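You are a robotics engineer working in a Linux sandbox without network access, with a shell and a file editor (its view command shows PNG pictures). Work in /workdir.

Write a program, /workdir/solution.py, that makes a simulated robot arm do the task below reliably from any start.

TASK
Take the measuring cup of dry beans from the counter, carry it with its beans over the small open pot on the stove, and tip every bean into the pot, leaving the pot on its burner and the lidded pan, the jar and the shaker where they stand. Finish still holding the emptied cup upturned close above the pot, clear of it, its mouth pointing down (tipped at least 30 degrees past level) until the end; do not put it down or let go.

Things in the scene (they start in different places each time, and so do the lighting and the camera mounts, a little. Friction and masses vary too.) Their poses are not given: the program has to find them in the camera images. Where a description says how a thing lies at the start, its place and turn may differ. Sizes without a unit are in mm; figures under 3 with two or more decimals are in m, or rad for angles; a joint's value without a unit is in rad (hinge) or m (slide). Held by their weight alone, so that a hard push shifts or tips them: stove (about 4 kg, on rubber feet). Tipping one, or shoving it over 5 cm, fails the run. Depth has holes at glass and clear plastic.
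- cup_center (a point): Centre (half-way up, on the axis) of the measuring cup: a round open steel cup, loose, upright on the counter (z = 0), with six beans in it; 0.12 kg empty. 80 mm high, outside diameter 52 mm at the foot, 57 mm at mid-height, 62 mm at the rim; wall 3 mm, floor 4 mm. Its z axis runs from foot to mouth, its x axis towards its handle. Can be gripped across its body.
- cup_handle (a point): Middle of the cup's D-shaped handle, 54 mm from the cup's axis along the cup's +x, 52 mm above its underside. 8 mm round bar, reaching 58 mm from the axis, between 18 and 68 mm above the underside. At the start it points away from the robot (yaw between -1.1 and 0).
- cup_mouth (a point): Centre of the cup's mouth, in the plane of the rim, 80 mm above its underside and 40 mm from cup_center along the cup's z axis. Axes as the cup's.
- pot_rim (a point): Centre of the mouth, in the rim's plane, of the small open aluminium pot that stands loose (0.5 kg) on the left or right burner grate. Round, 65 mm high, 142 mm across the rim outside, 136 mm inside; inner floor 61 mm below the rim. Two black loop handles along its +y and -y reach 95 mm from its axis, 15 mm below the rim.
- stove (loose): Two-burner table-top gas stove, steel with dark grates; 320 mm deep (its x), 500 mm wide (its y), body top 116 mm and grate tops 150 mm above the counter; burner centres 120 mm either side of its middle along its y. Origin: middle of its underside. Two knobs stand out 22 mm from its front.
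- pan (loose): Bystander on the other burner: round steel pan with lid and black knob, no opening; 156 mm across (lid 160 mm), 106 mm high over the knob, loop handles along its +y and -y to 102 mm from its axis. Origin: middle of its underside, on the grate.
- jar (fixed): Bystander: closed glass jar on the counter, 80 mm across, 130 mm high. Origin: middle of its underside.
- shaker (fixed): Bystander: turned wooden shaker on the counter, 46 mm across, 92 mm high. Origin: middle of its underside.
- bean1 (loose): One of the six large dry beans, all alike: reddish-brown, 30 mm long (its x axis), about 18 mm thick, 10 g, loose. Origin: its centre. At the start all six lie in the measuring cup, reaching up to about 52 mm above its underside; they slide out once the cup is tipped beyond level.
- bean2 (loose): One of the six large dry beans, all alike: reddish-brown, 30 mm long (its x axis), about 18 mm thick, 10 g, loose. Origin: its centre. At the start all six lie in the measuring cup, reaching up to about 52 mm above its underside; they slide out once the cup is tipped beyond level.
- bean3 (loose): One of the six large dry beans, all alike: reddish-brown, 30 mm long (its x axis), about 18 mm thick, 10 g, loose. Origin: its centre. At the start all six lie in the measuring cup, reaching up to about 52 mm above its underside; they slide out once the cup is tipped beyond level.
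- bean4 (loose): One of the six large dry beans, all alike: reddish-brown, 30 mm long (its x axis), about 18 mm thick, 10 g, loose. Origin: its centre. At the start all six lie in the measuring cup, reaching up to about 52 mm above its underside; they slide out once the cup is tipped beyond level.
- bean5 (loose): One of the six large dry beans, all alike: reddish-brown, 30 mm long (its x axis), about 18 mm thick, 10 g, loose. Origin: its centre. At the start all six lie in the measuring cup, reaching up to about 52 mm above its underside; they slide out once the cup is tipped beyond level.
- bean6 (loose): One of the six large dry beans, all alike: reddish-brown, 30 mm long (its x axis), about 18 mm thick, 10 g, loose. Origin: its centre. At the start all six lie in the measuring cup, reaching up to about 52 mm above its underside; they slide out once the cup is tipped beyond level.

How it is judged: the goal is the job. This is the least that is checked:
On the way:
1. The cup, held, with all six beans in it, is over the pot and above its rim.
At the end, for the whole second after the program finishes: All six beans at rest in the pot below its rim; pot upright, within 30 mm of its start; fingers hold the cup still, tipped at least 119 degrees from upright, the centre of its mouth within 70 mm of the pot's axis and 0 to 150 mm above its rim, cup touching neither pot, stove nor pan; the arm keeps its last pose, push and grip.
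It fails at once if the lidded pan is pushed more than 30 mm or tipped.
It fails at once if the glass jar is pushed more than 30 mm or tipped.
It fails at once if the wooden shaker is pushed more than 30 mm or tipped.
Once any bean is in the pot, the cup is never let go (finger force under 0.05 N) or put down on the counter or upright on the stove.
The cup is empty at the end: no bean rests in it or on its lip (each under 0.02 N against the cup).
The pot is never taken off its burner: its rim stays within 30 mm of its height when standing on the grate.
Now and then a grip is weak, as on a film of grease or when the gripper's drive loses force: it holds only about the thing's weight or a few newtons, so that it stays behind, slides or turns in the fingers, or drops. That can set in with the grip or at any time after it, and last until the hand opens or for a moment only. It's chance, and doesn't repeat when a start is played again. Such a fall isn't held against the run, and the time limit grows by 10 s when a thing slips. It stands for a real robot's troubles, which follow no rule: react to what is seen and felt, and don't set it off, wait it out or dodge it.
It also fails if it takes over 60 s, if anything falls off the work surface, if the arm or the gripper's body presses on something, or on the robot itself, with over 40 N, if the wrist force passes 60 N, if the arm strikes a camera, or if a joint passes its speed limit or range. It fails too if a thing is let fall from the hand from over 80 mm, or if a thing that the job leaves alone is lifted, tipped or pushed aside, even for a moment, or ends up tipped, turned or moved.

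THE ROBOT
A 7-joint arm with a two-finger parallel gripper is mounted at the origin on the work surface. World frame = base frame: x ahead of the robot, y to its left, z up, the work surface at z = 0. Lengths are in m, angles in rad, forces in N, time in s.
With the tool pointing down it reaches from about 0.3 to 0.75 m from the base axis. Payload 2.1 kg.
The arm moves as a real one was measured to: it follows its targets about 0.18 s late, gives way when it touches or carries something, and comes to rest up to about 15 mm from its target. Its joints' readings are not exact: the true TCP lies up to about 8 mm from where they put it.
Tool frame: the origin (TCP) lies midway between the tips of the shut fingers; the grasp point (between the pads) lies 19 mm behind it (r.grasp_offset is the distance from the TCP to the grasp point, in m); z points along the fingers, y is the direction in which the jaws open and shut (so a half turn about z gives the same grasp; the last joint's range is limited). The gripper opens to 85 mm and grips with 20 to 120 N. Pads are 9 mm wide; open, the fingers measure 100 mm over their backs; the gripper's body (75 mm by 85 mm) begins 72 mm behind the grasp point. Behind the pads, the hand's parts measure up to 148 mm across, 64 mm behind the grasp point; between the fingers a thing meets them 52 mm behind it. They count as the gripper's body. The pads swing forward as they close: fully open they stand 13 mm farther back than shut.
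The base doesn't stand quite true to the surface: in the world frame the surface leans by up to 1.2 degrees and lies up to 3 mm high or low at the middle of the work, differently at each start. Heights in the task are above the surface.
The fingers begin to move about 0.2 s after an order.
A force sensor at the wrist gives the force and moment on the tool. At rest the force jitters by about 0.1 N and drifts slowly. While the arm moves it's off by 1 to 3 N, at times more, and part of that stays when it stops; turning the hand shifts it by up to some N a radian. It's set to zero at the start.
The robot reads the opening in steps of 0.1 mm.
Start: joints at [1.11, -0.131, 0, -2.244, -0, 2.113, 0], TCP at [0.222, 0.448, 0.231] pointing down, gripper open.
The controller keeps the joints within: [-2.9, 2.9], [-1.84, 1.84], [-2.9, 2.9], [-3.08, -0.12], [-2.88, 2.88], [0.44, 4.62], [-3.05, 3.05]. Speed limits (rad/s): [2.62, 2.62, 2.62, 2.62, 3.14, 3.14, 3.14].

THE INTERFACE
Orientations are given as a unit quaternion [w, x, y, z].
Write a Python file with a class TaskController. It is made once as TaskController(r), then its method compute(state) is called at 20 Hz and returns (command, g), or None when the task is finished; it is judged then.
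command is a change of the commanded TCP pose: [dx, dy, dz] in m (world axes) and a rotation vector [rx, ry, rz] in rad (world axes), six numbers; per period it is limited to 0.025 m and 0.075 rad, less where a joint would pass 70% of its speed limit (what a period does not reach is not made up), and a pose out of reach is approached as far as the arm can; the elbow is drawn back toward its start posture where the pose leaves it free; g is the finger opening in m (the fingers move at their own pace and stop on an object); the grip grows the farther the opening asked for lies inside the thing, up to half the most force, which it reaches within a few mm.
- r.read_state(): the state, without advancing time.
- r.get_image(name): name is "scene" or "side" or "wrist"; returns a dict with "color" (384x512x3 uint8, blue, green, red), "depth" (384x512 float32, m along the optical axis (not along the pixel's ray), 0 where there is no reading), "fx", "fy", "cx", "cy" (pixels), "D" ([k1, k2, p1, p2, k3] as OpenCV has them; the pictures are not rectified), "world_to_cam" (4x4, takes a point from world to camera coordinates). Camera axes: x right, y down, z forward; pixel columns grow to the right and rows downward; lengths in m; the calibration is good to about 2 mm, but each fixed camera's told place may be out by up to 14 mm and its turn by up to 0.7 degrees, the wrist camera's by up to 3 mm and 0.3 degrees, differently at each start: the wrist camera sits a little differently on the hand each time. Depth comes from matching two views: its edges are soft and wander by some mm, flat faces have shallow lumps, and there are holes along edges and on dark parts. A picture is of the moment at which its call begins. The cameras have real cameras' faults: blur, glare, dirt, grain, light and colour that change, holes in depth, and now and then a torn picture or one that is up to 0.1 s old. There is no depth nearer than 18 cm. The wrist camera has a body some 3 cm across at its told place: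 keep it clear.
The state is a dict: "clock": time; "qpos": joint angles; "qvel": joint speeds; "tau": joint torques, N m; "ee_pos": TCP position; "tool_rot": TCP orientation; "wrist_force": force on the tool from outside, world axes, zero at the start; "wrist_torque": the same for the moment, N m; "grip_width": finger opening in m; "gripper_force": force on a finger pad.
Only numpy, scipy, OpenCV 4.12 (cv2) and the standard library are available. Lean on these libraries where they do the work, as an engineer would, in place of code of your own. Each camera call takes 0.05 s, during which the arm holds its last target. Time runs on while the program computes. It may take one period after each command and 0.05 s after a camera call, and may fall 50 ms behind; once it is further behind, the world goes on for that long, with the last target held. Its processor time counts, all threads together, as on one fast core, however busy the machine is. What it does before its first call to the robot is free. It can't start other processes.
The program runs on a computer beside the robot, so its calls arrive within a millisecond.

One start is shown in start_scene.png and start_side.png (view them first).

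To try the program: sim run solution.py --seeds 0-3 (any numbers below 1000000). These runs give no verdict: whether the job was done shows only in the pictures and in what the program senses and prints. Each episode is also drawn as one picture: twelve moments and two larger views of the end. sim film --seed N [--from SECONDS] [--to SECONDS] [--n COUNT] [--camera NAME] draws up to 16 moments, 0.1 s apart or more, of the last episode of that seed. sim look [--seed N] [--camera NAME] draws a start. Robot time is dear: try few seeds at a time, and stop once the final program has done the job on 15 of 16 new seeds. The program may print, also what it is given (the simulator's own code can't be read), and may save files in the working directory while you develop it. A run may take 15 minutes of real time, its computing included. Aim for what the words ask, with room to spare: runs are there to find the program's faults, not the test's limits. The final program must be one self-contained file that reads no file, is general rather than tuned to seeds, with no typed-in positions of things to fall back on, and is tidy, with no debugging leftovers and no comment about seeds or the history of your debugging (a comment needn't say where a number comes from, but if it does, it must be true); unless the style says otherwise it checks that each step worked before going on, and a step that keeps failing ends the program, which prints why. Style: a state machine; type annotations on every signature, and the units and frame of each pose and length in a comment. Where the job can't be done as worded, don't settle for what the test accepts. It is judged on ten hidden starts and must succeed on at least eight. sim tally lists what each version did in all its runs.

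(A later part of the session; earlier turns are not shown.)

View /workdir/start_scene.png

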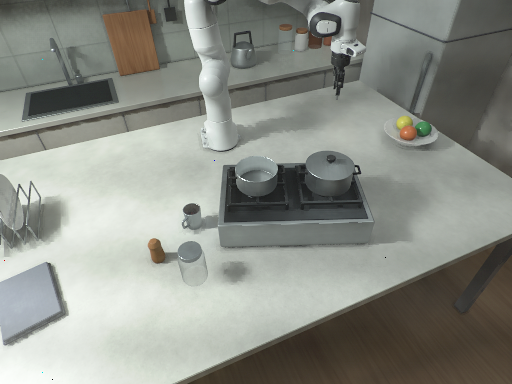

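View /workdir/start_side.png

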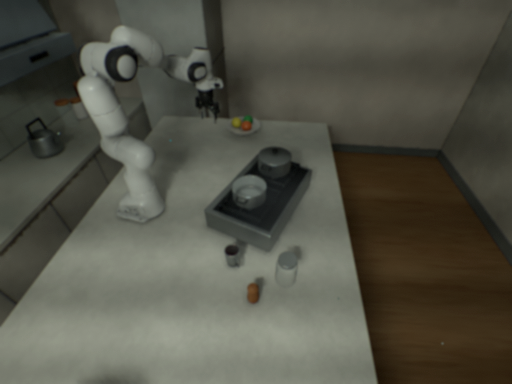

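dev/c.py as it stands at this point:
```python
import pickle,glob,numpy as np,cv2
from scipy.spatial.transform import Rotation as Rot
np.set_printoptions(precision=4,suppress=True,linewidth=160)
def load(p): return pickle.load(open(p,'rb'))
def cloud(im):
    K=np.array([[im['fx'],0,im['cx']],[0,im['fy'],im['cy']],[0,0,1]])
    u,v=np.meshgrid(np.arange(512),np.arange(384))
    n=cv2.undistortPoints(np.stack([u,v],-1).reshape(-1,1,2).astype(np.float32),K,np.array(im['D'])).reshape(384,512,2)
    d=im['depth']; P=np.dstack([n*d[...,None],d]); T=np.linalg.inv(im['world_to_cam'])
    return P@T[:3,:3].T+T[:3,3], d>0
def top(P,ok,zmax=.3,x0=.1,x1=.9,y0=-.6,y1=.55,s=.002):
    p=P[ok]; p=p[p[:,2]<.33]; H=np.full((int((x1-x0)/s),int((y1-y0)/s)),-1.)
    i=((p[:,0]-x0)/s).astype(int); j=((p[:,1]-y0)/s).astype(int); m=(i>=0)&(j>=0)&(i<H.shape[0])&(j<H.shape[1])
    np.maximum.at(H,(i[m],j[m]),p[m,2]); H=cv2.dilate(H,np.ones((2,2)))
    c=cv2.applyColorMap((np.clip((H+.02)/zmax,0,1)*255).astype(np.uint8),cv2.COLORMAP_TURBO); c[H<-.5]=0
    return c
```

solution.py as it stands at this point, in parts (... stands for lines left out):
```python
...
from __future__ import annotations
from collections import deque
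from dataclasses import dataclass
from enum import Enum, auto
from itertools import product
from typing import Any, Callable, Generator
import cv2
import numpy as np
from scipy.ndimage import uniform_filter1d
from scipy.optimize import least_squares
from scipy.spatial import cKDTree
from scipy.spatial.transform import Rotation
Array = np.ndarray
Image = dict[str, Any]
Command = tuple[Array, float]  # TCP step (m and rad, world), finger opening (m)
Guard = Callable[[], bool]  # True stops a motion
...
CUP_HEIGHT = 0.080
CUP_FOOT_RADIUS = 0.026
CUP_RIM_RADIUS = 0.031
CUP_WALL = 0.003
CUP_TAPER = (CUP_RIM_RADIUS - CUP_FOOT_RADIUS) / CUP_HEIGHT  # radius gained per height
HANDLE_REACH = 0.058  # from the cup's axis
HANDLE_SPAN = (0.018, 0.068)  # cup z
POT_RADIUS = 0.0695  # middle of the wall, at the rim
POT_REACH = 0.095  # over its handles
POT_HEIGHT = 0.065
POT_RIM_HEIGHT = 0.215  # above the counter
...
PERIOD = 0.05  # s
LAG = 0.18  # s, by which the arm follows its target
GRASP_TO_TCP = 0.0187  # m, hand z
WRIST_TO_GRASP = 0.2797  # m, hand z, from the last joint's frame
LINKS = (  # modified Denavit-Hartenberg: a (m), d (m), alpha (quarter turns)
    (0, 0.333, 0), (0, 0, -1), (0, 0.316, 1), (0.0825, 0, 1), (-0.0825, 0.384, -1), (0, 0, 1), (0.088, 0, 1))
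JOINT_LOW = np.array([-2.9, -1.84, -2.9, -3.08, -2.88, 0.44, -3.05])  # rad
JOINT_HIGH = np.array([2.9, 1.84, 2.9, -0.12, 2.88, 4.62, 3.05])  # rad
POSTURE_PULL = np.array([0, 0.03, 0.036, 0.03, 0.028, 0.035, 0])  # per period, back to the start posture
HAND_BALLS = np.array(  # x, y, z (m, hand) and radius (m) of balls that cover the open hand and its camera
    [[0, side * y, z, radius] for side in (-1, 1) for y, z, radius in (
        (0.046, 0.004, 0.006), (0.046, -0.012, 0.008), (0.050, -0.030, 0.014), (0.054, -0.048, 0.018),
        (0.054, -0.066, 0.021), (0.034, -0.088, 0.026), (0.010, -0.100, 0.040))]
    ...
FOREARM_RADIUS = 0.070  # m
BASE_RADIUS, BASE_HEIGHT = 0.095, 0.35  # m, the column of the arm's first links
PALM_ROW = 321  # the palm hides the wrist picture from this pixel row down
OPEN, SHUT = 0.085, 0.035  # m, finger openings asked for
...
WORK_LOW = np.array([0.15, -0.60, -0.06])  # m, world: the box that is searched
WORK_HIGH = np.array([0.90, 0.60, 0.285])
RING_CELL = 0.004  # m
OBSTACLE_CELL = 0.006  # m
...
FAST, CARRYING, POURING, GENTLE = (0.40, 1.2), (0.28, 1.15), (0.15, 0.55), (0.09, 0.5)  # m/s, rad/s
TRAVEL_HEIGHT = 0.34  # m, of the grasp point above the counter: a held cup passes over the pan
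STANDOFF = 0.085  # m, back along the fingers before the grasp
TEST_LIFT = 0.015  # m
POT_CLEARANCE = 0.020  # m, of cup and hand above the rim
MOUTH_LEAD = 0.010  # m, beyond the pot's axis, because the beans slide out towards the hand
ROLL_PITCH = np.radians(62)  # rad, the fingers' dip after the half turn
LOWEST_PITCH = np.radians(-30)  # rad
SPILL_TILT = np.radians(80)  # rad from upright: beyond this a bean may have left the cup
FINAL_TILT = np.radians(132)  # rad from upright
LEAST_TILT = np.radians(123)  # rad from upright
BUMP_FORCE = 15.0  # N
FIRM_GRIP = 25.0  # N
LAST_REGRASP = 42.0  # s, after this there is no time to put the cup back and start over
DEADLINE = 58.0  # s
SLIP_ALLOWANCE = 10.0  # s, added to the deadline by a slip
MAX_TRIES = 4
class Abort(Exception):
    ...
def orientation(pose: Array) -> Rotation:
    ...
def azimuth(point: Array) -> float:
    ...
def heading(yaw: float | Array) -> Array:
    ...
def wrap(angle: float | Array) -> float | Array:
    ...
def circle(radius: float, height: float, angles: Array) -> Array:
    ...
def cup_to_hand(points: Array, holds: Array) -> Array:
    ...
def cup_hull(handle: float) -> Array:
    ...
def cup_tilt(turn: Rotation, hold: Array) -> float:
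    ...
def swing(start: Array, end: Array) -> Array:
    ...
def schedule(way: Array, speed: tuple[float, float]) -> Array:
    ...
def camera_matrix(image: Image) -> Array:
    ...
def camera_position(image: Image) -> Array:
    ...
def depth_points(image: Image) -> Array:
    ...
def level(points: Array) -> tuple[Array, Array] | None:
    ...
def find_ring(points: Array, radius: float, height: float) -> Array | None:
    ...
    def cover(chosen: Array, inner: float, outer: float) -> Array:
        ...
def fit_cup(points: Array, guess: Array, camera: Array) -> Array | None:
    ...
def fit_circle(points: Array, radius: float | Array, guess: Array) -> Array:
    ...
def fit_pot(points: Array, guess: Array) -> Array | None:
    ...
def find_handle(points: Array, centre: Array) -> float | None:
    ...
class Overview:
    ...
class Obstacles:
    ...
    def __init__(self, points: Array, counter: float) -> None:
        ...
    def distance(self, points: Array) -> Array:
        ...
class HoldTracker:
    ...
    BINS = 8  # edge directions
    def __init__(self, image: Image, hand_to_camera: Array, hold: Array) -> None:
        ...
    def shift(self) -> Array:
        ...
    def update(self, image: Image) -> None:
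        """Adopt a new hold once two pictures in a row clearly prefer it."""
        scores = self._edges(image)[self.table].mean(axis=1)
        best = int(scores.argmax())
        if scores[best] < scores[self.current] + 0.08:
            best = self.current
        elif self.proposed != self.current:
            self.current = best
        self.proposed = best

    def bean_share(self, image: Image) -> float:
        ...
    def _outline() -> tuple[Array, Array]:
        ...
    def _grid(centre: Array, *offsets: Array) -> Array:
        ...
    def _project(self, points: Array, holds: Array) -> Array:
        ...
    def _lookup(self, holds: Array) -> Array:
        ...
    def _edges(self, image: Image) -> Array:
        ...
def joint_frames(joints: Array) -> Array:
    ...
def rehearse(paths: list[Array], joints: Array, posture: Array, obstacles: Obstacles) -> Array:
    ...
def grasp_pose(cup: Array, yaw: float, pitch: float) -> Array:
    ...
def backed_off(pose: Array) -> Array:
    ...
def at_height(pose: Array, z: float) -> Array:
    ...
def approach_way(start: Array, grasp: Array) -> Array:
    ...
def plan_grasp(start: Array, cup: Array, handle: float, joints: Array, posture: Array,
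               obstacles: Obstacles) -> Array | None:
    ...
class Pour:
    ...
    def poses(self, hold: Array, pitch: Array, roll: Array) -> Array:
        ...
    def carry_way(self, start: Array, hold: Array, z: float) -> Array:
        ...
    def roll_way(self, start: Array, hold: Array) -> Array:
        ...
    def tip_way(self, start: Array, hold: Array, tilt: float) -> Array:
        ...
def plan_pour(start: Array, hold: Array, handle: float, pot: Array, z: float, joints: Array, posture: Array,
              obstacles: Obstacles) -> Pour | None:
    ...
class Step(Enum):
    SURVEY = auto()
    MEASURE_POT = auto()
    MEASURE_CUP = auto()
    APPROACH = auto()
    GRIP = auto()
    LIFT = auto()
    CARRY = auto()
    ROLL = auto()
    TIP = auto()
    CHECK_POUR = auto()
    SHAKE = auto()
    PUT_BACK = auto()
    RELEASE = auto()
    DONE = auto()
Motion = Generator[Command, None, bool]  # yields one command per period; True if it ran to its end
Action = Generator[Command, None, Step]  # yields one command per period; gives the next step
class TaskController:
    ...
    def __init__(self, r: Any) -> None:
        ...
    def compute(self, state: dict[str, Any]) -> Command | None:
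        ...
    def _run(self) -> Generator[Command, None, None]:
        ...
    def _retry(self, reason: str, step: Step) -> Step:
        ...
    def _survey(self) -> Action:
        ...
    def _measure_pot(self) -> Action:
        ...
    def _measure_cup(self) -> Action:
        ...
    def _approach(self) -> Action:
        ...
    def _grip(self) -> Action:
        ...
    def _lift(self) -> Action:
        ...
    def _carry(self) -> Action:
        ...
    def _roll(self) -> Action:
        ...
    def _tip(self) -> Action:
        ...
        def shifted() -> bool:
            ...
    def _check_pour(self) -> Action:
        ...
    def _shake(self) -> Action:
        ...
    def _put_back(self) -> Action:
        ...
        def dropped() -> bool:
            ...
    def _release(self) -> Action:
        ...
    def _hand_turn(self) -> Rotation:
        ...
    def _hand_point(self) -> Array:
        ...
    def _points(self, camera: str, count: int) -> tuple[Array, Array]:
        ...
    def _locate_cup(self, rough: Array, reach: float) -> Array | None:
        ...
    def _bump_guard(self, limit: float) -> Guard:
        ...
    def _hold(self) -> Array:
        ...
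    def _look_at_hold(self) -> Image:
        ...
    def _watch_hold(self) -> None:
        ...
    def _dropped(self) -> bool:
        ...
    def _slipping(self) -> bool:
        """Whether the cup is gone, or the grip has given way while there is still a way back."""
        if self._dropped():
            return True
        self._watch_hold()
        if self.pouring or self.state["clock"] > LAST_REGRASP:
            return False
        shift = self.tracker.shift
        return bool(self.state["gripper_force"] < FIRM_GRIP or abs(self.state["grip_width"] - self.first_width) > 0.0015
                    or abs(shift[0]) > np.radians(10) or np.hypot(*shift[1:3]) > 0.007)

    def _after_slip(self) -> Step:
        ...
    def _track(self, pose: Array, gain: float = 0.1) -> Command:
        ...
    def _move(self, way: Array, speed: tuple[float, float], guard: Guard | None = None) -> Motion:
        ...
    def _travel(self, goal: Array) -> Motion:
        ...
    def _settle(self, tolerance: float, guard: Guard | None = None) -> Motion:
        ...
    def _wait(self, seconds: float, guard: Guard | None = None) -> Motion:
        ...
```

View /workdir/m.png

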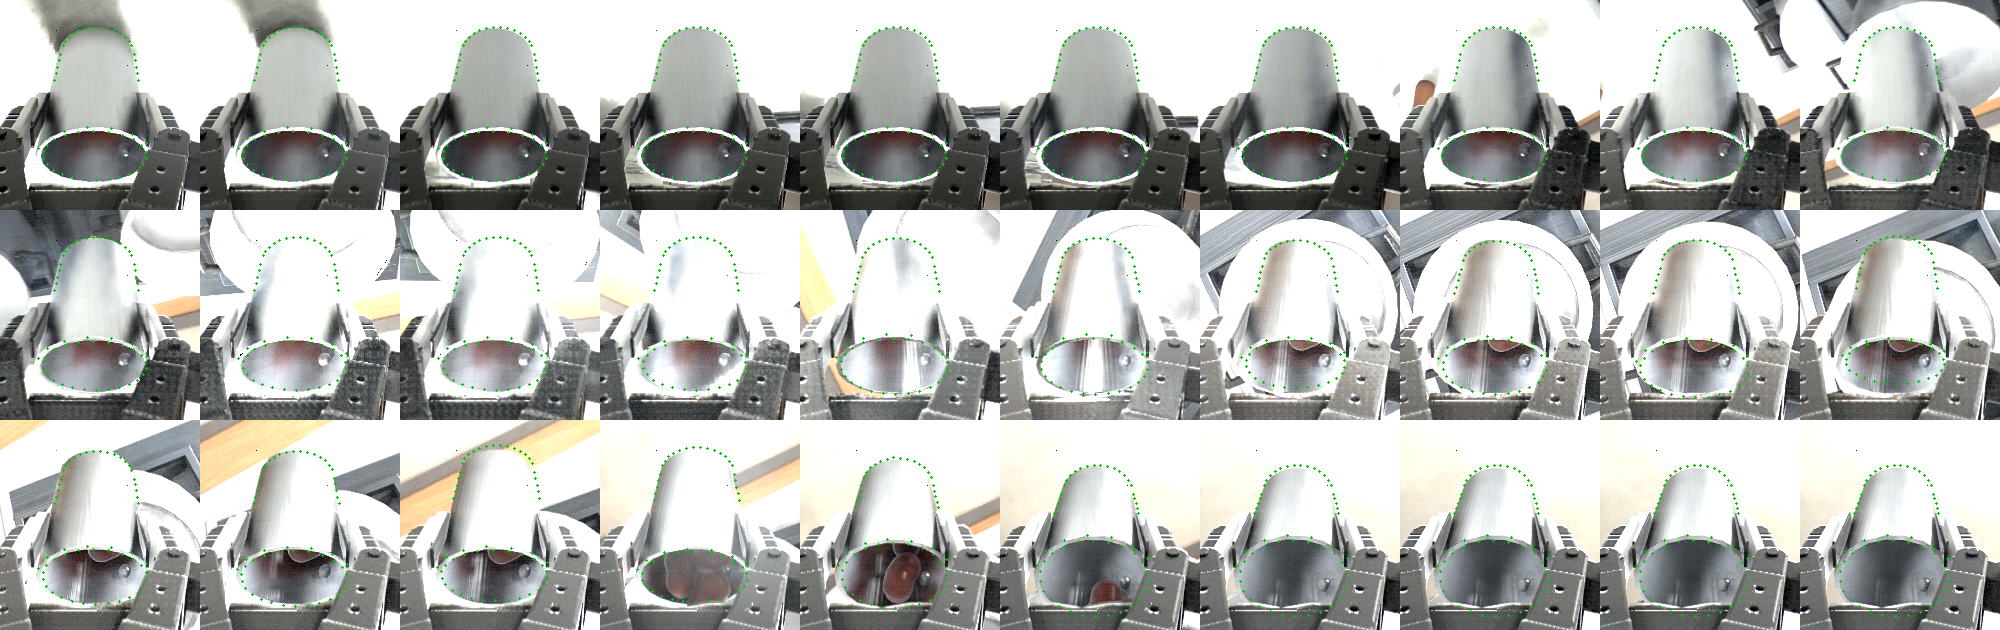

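```bash
cd /workdir; python3 - <<'E'
s=open('solution.py').read()
s=s.replace("""        scores = self._edges(image)[self.table].mean(axis=1)
        best =""","""        scores = self._edges(image)[self.table].mean(axis=1)
        scores -= 8 * np.abs(self.holds[:, 2] - self.first[2])  # a shift along the line of sight hardly shows
        best =""")
s=s.replace("np.hypot(*shift[1:3]) > 0.007","abs(shift[1]) > 0.007")
open('solution.py','w').write(s)
E
cd dev; cat > mc.py <<'E'
import sys,time; sys.path.insert(0,'..')
from c import *
import solution as S,k
rng=np.random.default_rng(int(sys.argv[1]))
def disc(c,r,h):
    g=np.mgrid[-r:r:.003,-r:r:.003].reshape(2,-1).T;g=g[np.hypot(*g.T)<r];return np.c_[g+c,np.full(len(g),h)]
def runq(q,path):
    m=9
    for w in path:
        R=k.ori(*w[3:]);q,_=k.step(q,w[:3]+.0187*R[:,2],R,1,S.POSTURE_PULL);m=min(m,np.minimum(q-k.LO,k.HI-q).min())
    return q,m
n=0
while n<int(sys.argv[2]):
    sc=np.array([rng.uniform(.48,.66),rng.uniform(.04,.26)]);sy=rng.uniform(-.42,.42);R=np.array([[np.cos(sy),-np.sin(sy)],[np.sin(sy),np.cos(sy)]])
    cup=np.array([rng.uniform(.3,.6),rng.uniform(-.4,-.15),0]);
    if not .41<np.hypot(*cup[:2])<.68: continue
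    g=np.mgrid[-.16:.16:.003,-.25:.25:.003].reshape(2,-1).T;st=np.c_[g@R.T+sc,np.where((abs(g[:,0])<.11)&(abs(g[:,1])<.225),.15,.116)]
    sg=rng.choice([-1,1]);pot=np.r_[sc+R@[0,.12*sg],.215];pan=sc-R@[0,.12*sg]
    jar=np.array([rng.uniform(.65,.76),rng.uniform(-.32,-.25)]);sh=np.array([rng.uniform(.56,.66),rng.uniform(-.48,-.38)])
    P=np.vstack([st,disc(pan,.08,.228),disc(pan,.05,.24),disc(pan,.018,.256),disc(jar,.04,.13),disc(sh,.023,.092)])
    gap=np.hypot(*(P[:,:2]-cup[:2]).T).min()
    if gap<.06: continue
    n+=1;hd=rng.uniform(-1.1,0);ob=S.Obstacles(P,0);az=S.azimuth(cup)
    a=np.array([.222,.448,.34,1.11,np.pi/2,0]);b=np.r_[pot[:2],.36,S.azimuth(pot),1.31,0];c=np.r_[cup[:2]+.01*S.heading(az),.31,az,1.48,0]
    q,_=runq(k.Q0,np.vstack([S.schedule(np.vstack([S.at_height(a,.25),S.swing(a,b)]),S.FAST),S.schedule(S.swing(b,c),S.FAST),[c]*10]))
    t=time.time();gr=S.plan_grasp(c,cup,hd,q,k.Q0,ob);t1=time.time()-t
    if gr is None: print('NO GRASP',cup,hd,gap,sy);continue
    q,m=runq(q,np.vstack([S.schedule(S.approach_way(c,gr),S.FAST),[S.backed_off(gr)]*12,S.schedule(np.array([S.backed_off(gr),gr]),S.GENTLE),[gr]*30]))
    cl=(ob.distance(gr[:3]+S.orientation(gr).apply(S.HAND_BALLS[:,:3]))-S.HAND_BALLS[:,3]).min()
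    hold=np.array([gr[4],gr[2],0,0]);t=time.time();po=S.plan_pour(gr,hold,hd-gr[3],pot,.34,q,k.Q0,ob);t2=time.time()-t
    txt=f'cup r{np.hypot(*cup[:2]):.2f} gap {gap:.3f} off {np.degrees(S.wrap(gr[3]-hd)):.0f} d {np.degrees(gr[3]-az):.0f} p {np.degrees(gr[4]):.0f} m {m:.2f} cl {cl:.3f} q5 {q[4]:.1f} t {t1:.2f} {t2:.2f}'
    if po is None: print(txt,'NO POUR',pot,sg,q);continue
    w=po.carry_way(gr,hold,.34);w2=po.roll_way(w[-1],hold);w3=po.tip_way(w2[-1],hold,S.FINAL_TILT)
    pa=np.vstack([S.schedule(w,S.CARRYING),S.schedule(w2,S.CARRYING),S.schedule(w3,S.POURING)]);q,m=runq(q,pa)
    print(txt,f'| pot r{np.hypot(*pot[:2]):.2f} side {sg} d {np.degrees(po.yaw-S.azimuth(pot)):.0f} m {m:.2f} T {len(pa)/20:.1f}',(w3[[0,4,8,12],2]-.215).round(3))
E
OMP_NUM_THREADS=1 python3 mc.py 0 70
```

```text
cup r0.49 gap 0.096 off -6 d -38 p 50 m 0.26 cl 0.026 q5 -1.8 t 0.06 0.09 | pot r0.67 side -1 d -35 m 0.39 T 8.2 [0.086 0.08  0.081 0.076]
cup r0.58 gap 0.179 off -30 d -26 p 50 m 0.47 cl 0.041 q5 -2.0 t 0.05 0.10 | pot r0.71 side 1 d -50 m 0.60 T 9.8 [0.082 0.076 0.077 0.076]
cup r0.55 gap 0.136 off -30 d -38 p 50 m 0.44 cl 0.041 q5 -1.8 t 0.07 0.11 | pot r0.74 side 1 d -50 m 0.55 T 9.3 [0.082 0.076 0.077 0.076]
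cup r0.57 gap 0.124 off -6 d -21 p 50 m 0.41 cl 0.041 q5 -2.2 t 0.05 0.10 | pot r0.64 side -1 d -50 m 0.54 T 8.8 [0.086 0.08  0.081 0.076]
cup r0.63 gap 0.080 off 6 d 26 p 50 m 0.63 cl 0.036 q5 1.9 t 0.07 0.10 | pot r0.59 side 1 d -35 m 0.56 T 8.9 [0.086 0.08  0.081 0.076]
cup r0.52 gap 0.190 off 6 d 49 p 50 m 0.39 cl 0.041 q5 0.4 t 0.07 0.10 | pot r0.56 side 1 d -35 m 0.44 T 9.2 [0.086 0.08  0.081 0.076]
cup r0.65 gap 0.079 off 6 d 29 p 50 m 0.70 cl 0.027 q5 1.8 t 0.08 0.09 | pot r0.56 side -1 d 35 m 0.49 T 7.9 [0.086 0.08  0.081 0.076]
cup r0.50 gap 0.160 off -6 d -38 p 70 m 0.43 cl 0.043 q5 -0.9 t 0.10 0.10 | pot r0.65 side 1 d -50 m 0.49 T 9.7 [0.086 0.086 0.08  0.136]
cup r0.62 gap 0.130 off -6 d -36 p 50 m 0.65 cl 0.041 q5 -1.7 t 0.11 0.12 | pot r0.64 side -1 d -50 m 0.77 T 8.2 [0.086 0.08  0.081 0.076]
cup r0.67 gap 0.090 off -6 d -18 p 50 m 0.71 cl 0.041 q5 -2.0 t 0.06 0.10 | pot r0.71 side 1 d -50 m 0.86 T 9.8 [0.086 0.08  0.081 0.076]
cup r0.47 gap 0.282 off 54 d 61 p 50 m 0.39 cl 0.041 q5 0.4 t 0.06 0.11 | pot r0.65 side 1 d -35 m 0.41 T 9.8 [0.07  0.063 0.064 0.076]
cup r0.49 gap 0.219 off 30 d 57 p 50 m 0.39 cl 0.041 q5 0.4 t 0.06 0.09 | pot r0.65 side 1 d -35 m 0.42 T 9.2 [0.082 0.076 0.077 0.076]
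cup r0.44 gap 0.269 off -54 d -54 p 50 m 0.27 cl 0.041 q5 -1.5 t 0.05 0.10 | pot r0.69 side -1 d 35 m 0.34 T 9.0 [0.07  0.063 0.064 0.076]
cup r0.55 gap 0.190 off 30 d 44 p 50 m 0.46 cl 0.041 q5 0.5 t 0.06 0.10 | pot r0.60 side 1 d -35 m 0.52 T 9.6 [0.082 0.076 0.077 0.076]
cup r0.65 gap 0.086 off -6 d -13 p 50 m 0.62 cl 0.036 q5 -2.1 t 0.06 0.11 | pot r0.72 side 1 d -50 m 0.74 T 9.7 [0.086 0.08  0.081 0.076]
cup r0.45 gap 0.223 off 42 d 65 p 50 m 0.35 cl 0.041 q5 0.4 t 0.04 0.10 | pot r0.70 side 1 d -35 m 0.38 T 9.4 [0.077 0.071 0.072 0.076]
cup r0.43 gap 0.207 off -42 d -67 p 50 m 0.33 cl 0.041 q5 -1.2 t 0.05 0.12 | pot r0.73 side 1 d -50 m 0.41 T 9.3 [0.077 0.071 0.072 0.076]
cup r0.57 gap 0.214 off -6 d 31 p 50 m 0.38 cl 0.041 q5 0.5 t 0.05 0.10 | pot r0.68 side 1 d -50 m 0.49 T 9.8 [0.086 0.08  0.081 0.076]
cup r0.50 gap 0.277 off 30 d 59 p 50 m 0.46 cl 0.041 q5 0.4 t 0.04 0.11 | pot r0.75 side 1 d -35 m 0.48 T 10.2 [0.082 0.076 0.077 0.076]
cup r0.50 gap 0.152 off 30 d 53 p 50 m 0.38 cl 0.041 q5 0.5 t 0.10 0.11 | pot r0.54 side -1 d 35 m 0.42 T 8.2 [0.082 0.076 0.077 0.076]
cup r0.49 gap 0.168 off 42 d 55 p 50 m 0.37 cl 0.041 q5 0.4 t 0.08 0.11 | pot r0.56 side -1 d 35 m 0.41 T 8.3 [0.077 0.071 0.072 0.076]
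cup r0.60 gap 0.102 off 18 d 33 p 50 m 0.57 cl 0.033 q5 1.8 t 0.06 0.09 | pot r0.60 side -1 d 35 m 0.59 T 8.1 [0.085 0.08  0.08  0.076]
cup r0.50 gap 0.245 off 30 d 50 p 50 m 0.35 cl 0.041 q5 0.5 t 0.07 0.10 | pot r0.52 side -1 d 35 m 0.37 T 8.6 [0.082 0.076 0.077 0.076]
cup r0.60 gap 0.091 off -6 d -22 p 50 m 0.52 cl 0.041 q5 -2.1 t 0.08 0.11 | pot r0.72 side 1 d -50 m 0.65 T 9.2 [0.086 0.08  0.081 0.076]
cup r0.50 gap 0.151 off 54 d 58 p 50 m 0.44 cl 0.041 q5 0.4 t 0.12 0.11 | pot r0.57 side 1 d -35 m 0.44 T 9.0 [0.07  0.063 0.064 0.076]
cup r0.61 gap 0.155 off -6 d -18 p 50 m 0.52 cl 0.041 q5 -2.1 t 0.11 0.12 | pot r0.50 side -1 d -50 m 0.46 T 8.3 [0.086 0.08  0.081 0.076]
cup r0.55 gap 0.076 off 42 d 52 p 50 m 0.54 cl 0.026 q5 1.5 t 0.07 0.11 | pot r0.53 side 1 d -35 m 0.40 T 8.8 [0.077 0.071 0.072 0.076]
cup r0.45 gap 0.158 off 54 d 63 p 50 m 0.35 cl 0.041 q5 0.4 t 0.07 0.10 | pot r0.55 side 1 d 35 m 0.38 T 9.1 [0.07  0.063 0.064 0.076]
cup r0.56 gap 0.104 off 54 d 39 p 50 m 0.45 cl 0.041 q5 0.6 t 0.11 0.11 | pot r0.63 side 1 d -35 m 0.52 T 8.9 [0.07  0.063 0.064 0.076]
cup r0.53 gap 0.162 off -18 d -34 p 50 m 0.35 cl 0.041 q5 -1.9 t 0.08 0.11 | pot r0.78 side 1 d -50 m 0.48 T 9.4 [0.085 0.08  0.08  0.076]
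cup r0.56 gap 0.122 off -6 d -25 p 50 m 0.39 cl 0.041 q5 -2.1 t 0.07 0.11 | pot r0.54 side -1 d -50 m 0.52 T 8.7 [0.086 0.08  0.081 0.076]
cup r0.58 gap 0.115 off 42 d 30 p 50 m 0.43 cl 0.041 q5 0.6 t 0.10 0.09 | pot r0.53 side -1 d 35 m 0.41 T 8.0 [0.077 0.071 0.072 0.076]
cup r0.59 gap 0.108 off 54 d 25 p 50 m 0.47 cl 0.038 q5 2.0 t 0.10 0.10 | pot r0.68 side 1 d -35 m 0.63 T 8.8 [0.07  0.063 0.064 0.076]
cup r0.55 gap 0.150 off 6 d 45 p 50 m 0.46 cl 0.041 q5 0.5 t 0.05 0.09 | pot r0.65 side 1 d -35 m 0.51 T 9.2 [0.086 0.08  0.081 0.076]
cup r0.50 gap 0.133 off 54 d 59 p 50 m 0.46 cl 0.041 q5 0.4 t 0.12 0.11 | pot r0.65 side 1 d -35 m 0.48 T 8.9 [0.07  0.063 0.064 0.076]
cup r0.57 gap 0.157 off 30 d 46 p 50 m 0.58 cl 0.041 q5 1.6 t 0.06 0.10 | pot r0.72 side 1 d -35 m 0.69 T 9.6 [0.082 0.076 0.077 0.076]
cup r0.49 gap 0.075 off 54 d 39 p 70 m 0.39 cl 0.043 q5 1.0 t 0.07 0.10 | pot r0.63 side 1 d -35 m 0.46 T 9.4 [0.075 0.07  0.063 0.136]
cup r0.53 gap 0.169 off 30 d 42 p 50 m 0.34 cl 0.041 q5 0.5 t 0.06 0.09 | pot r0.63 side 1 d -35 m 0.43 T 9.2 [0.082 0.076 0.077 0.076]
cup r0.66 gap 0.133 off -18 d -13 p 50 m 0.63 cl 0.041 q5 -2.1 t 0.09 0.10 | pot r0.61 side 1 d -50 m 0.76 T 9.2 [0.085 0.08  0.08  0.076]
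cup r0.43 gap 0.255 off -54 d -66 p 50 m 0.34 cl 0.041 q5 -1.3 t 0.04 0.12 | pot r0.59 side -1 d -50 m 0.42 T 8.6 [0.07  0.063 0.064 0.076]
cup r0.53 gap 0.204 off 30 d 45 p 50 m 0.39 cl 0.041 q5 0.5 t 0.07 0.09 | pot r0.53 side -1 d -35 m 0.40 T 8.7 [0.082 0.076 0.077 0.076]
cup r0.55 gap 0.167 off 42 d 45 p 50 m 0.47 cl 0.041 q5 0.6 t 0.09 0.08 | pot r0.59 side -1 d 35 m 0.52 T 8.2 [0.077 0.071 0.072 0.076]
cup r0.47 gap 0.095 off 54 d 45 p 70 m 0.35 cl 0.043 q5 1.0 t 0.06 0.10 | pot r0.57 side 1 d -35 m 0.42 T 9.4 [0.075 0.07  0.063 0.136]
cup r0.64 gap 0.081 off 6 d 25 p 50 m 0.64 cl 0.041 q5 1.9 t 0.08 0.09 | pot r0.57 side -1 d -35 m 0.51 T 8.4 [0.086 0.08  0.081 0.076]
cup r0.48 gap 0.238 off 42 d 60 p 50 m 0.41 cl 0.041 q5 0.4 t 0.05 0.10 | pot r0.57 side -1 d 35 m 0.44 T 8.8 [0.077 0.071 0.072 0.076]
cup r0.63 gap 0.132 off 42 d 25 p 50 m 0.63 cl 0.041 q5 1.9 t 0.11 0.10 | pot r0.63 side 1 d -35 m 0.68 T 9.0 [0.077 0.071 0.072 0.076]
cup r0.65 gap 0.109 off 6 d 19 p 50 m 0.63 cl 0.041 q5 2.0 t 0.07 0.08 | pot r0.60 side -1 d -35 m 0.61 T 8.1 [0.086 0.08  0.081 0.076]
cup r0.53 gap 0.157 off -30 d -39 p 50 m 0.40 cl 0.041 q5 -1.8 t 0.06 0.11 | pot r0.69 side 1 d -50 m 0.52 T 9.8 [0.082 0.076 0.077 0.076]
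cup r0.67 gap 0.065 off -6 d 14 p 50 m 0.69 cl 0.035 q5 2.1 t 0.08 0.10 | pot r0.65 side 1 d -50 m 0.81 T 9.4 [0.086 0.08  0.081 0.076]
cup r0.48 gap 0.186 off 54 d 56 p 50 m 0.35 cl 0.041 q5 0.4 t 0.08 0.08 | pot r0.48 side -1 d 50 m 0.39 T 8.3 [0.07  0.063 0.064 0.076]
cup r0.41 gap 0.221 off -54 d -59 p 50 m 0.24 cl 0.041 q5 -1.4 t 0.05 0.12 | pot r0.65 side 1 d -50 m 0.30 T 9.4 [0.07  0.063 0.064 0.076]
cup r0.49 gap 0.154 off -30 d -51 p 50 m 0.37 cl 0.041 q5 -1.6 t 0.07 0.11 | pot r0.66 side 1 d -50 m 0.45 T 8.9 [0.082 0.076 0.077 0.076]
cup r0.55 gap 0.132 off 54 d 42 p 50 m 0.43 cl 0.041 q5 0.5 t 0.10 0.11 | pot r0.51 side -1 d 50 m 0.48 T 8.2 [0.07  0.063 0.064 0.076]
cup r0.58 gap 0.111 off 18 d 29 p 50 m 0.40 cl 0.041 q5 0.5 t 0.08 0.09 | pot r0.59 side 1 d -35 m 0.51 T 8.9 [0.085 0.08  0.08  0.076]
cup r0.64 gap 0.123 off -6 d 24 p 50 m 0.63 cl 0.041 q5 1.9 t 0.07 0.08 | pot r0.58 side -1 d -35 m 0.53 T 8.2 [0.086 0.08  0.081 0.076]
cup r0.58 gap 0.083 off 54 d 34 p 50 m 0.50 cl 0.025 q5 1.8 t 0.11 0.10 | pot r0.55 side 1 d -35 m 0.45 T 8.8 [0.07  0.063 0.064 0.076]
cup r0.52 gap 0.089 off 42 d 54 p 50 m 0.48 cl 0.041 q5 0.4 t 0.06 0.08 | pot r0.66 side -1 d 35 m 0.50 T 8.2 [0.077 0.071 0.072 0.076]
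cup r0.51 gap 0.321 off 18 d 55 p 50 m 0.45 cl 0.041 q5 0.4 t 0.05 0.09 | pot r0.56 side -1 d -35 m 0.44 T 9.2 [0.085 0.08  0.08  0.076]
cup r0.54 gap 0.172 off -6 d -28 p 60 m 0.40 cl 0.033 q5 -1.6 t 0.07 0.10 | pot r0.61 side 1 d -50 m 0.50 T 9.4 [0.087 0.084 0.08  0.106]
cup r0.60 gap 0.194 off 18 d 29 p 50 m 0.54 cl 0.041 q5 1.9 t 0.08 0.10 | pot r0.72 side 1 d -35 m 0.68 T 9.3 [0.085 0.08  0.08  0.076]
cup r0.60 gap 0.158 off 6 d -24 p 60 m 0.57 cl 0.028 q5 -1.5 t 0.09 0.11 | pot r0.66 side 1 d -50 m 0.68 T 9.3 [0.087 0.084 0.08  0.106]
cup r0.60 gap 0.125 off -6 d -31 p 50 m 0.55 cl 0.041 q5 -1.9 t 0.08 0.11 | pot r0.59 side -1 d -50 m 0.67 T 8.5 [0.086 0.08  0.081 0.076]
cup r0.44 gap 0.192 off -42 d -70 p 60 m 0.45 cl 0.037 q5 -1.1 t 0.06 0.12 | pot r0.62 side 1 d -50 m 0.45 T 9.6 [0.079 0.074 0.071 0.106]
cup r0.54 gap 0.231 off 30 d 46 p 50 m 0.43 cl 0.041 q5 0.5 t 0.06 0.08 | pot r0.52 side -1 d -35 m 0.37 T 8.6 [0.082 0.076 0.077 0.076]
cup r0.44 gap 0.236 off 30 d 73 p 50 m 0.39 cl 0.041 q5 0.2 t 0.06 0.10 | pot r0.55 side -1 d 35 m 0.44 T 8.7 [0.082 0.076 0.077 0.076]
cup r0.52 gap 0.259 off -42 d -45 p 50 m 0.42 cl 0.041 q5 -1.6 t 0.04 0.11 | pot r0.55 side -1 d -50 m 0.51 T 8.9 [0.077 0.071 0.072 0.076]
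cup r0.57 gap 0.165 off 18 d 38 p 50 m 0.46 cl 0.041 q5 0.6 t 0.07 0.10 | pot r0.52 side -1 d -35 m 0.37 T 8.6 [0.085 0.08  0.08  0.076]
cup r0.54 gap 0.175 off -30 d -31 p 50 m 0.37 cl 0.041 q5 -2.0 t 0.09 0.11 | pot r0.70 side 1 d -50 m 0.50 T 9.1 [0.082 0.076 0.077 0.076]
cup r0.57 gap 0.153 off 30 d 34 p 50 m 0.43 cl 0.041 q5 0.6 t 0.08 0.08 | pot r0.54 side -1 d -35 m 0.42 T 8.2 [0.082 0.076 0.077 0.076]
cup r0.54 gap 0.254 off 30 d 37 p 50 m 0.34 cl 0.041 q5 0.5 t 0.05 0.10 | pot r0.69 side 1 d -50 m 0.45 T 10.0 [0.082 0.076 0.077 0.076]
```

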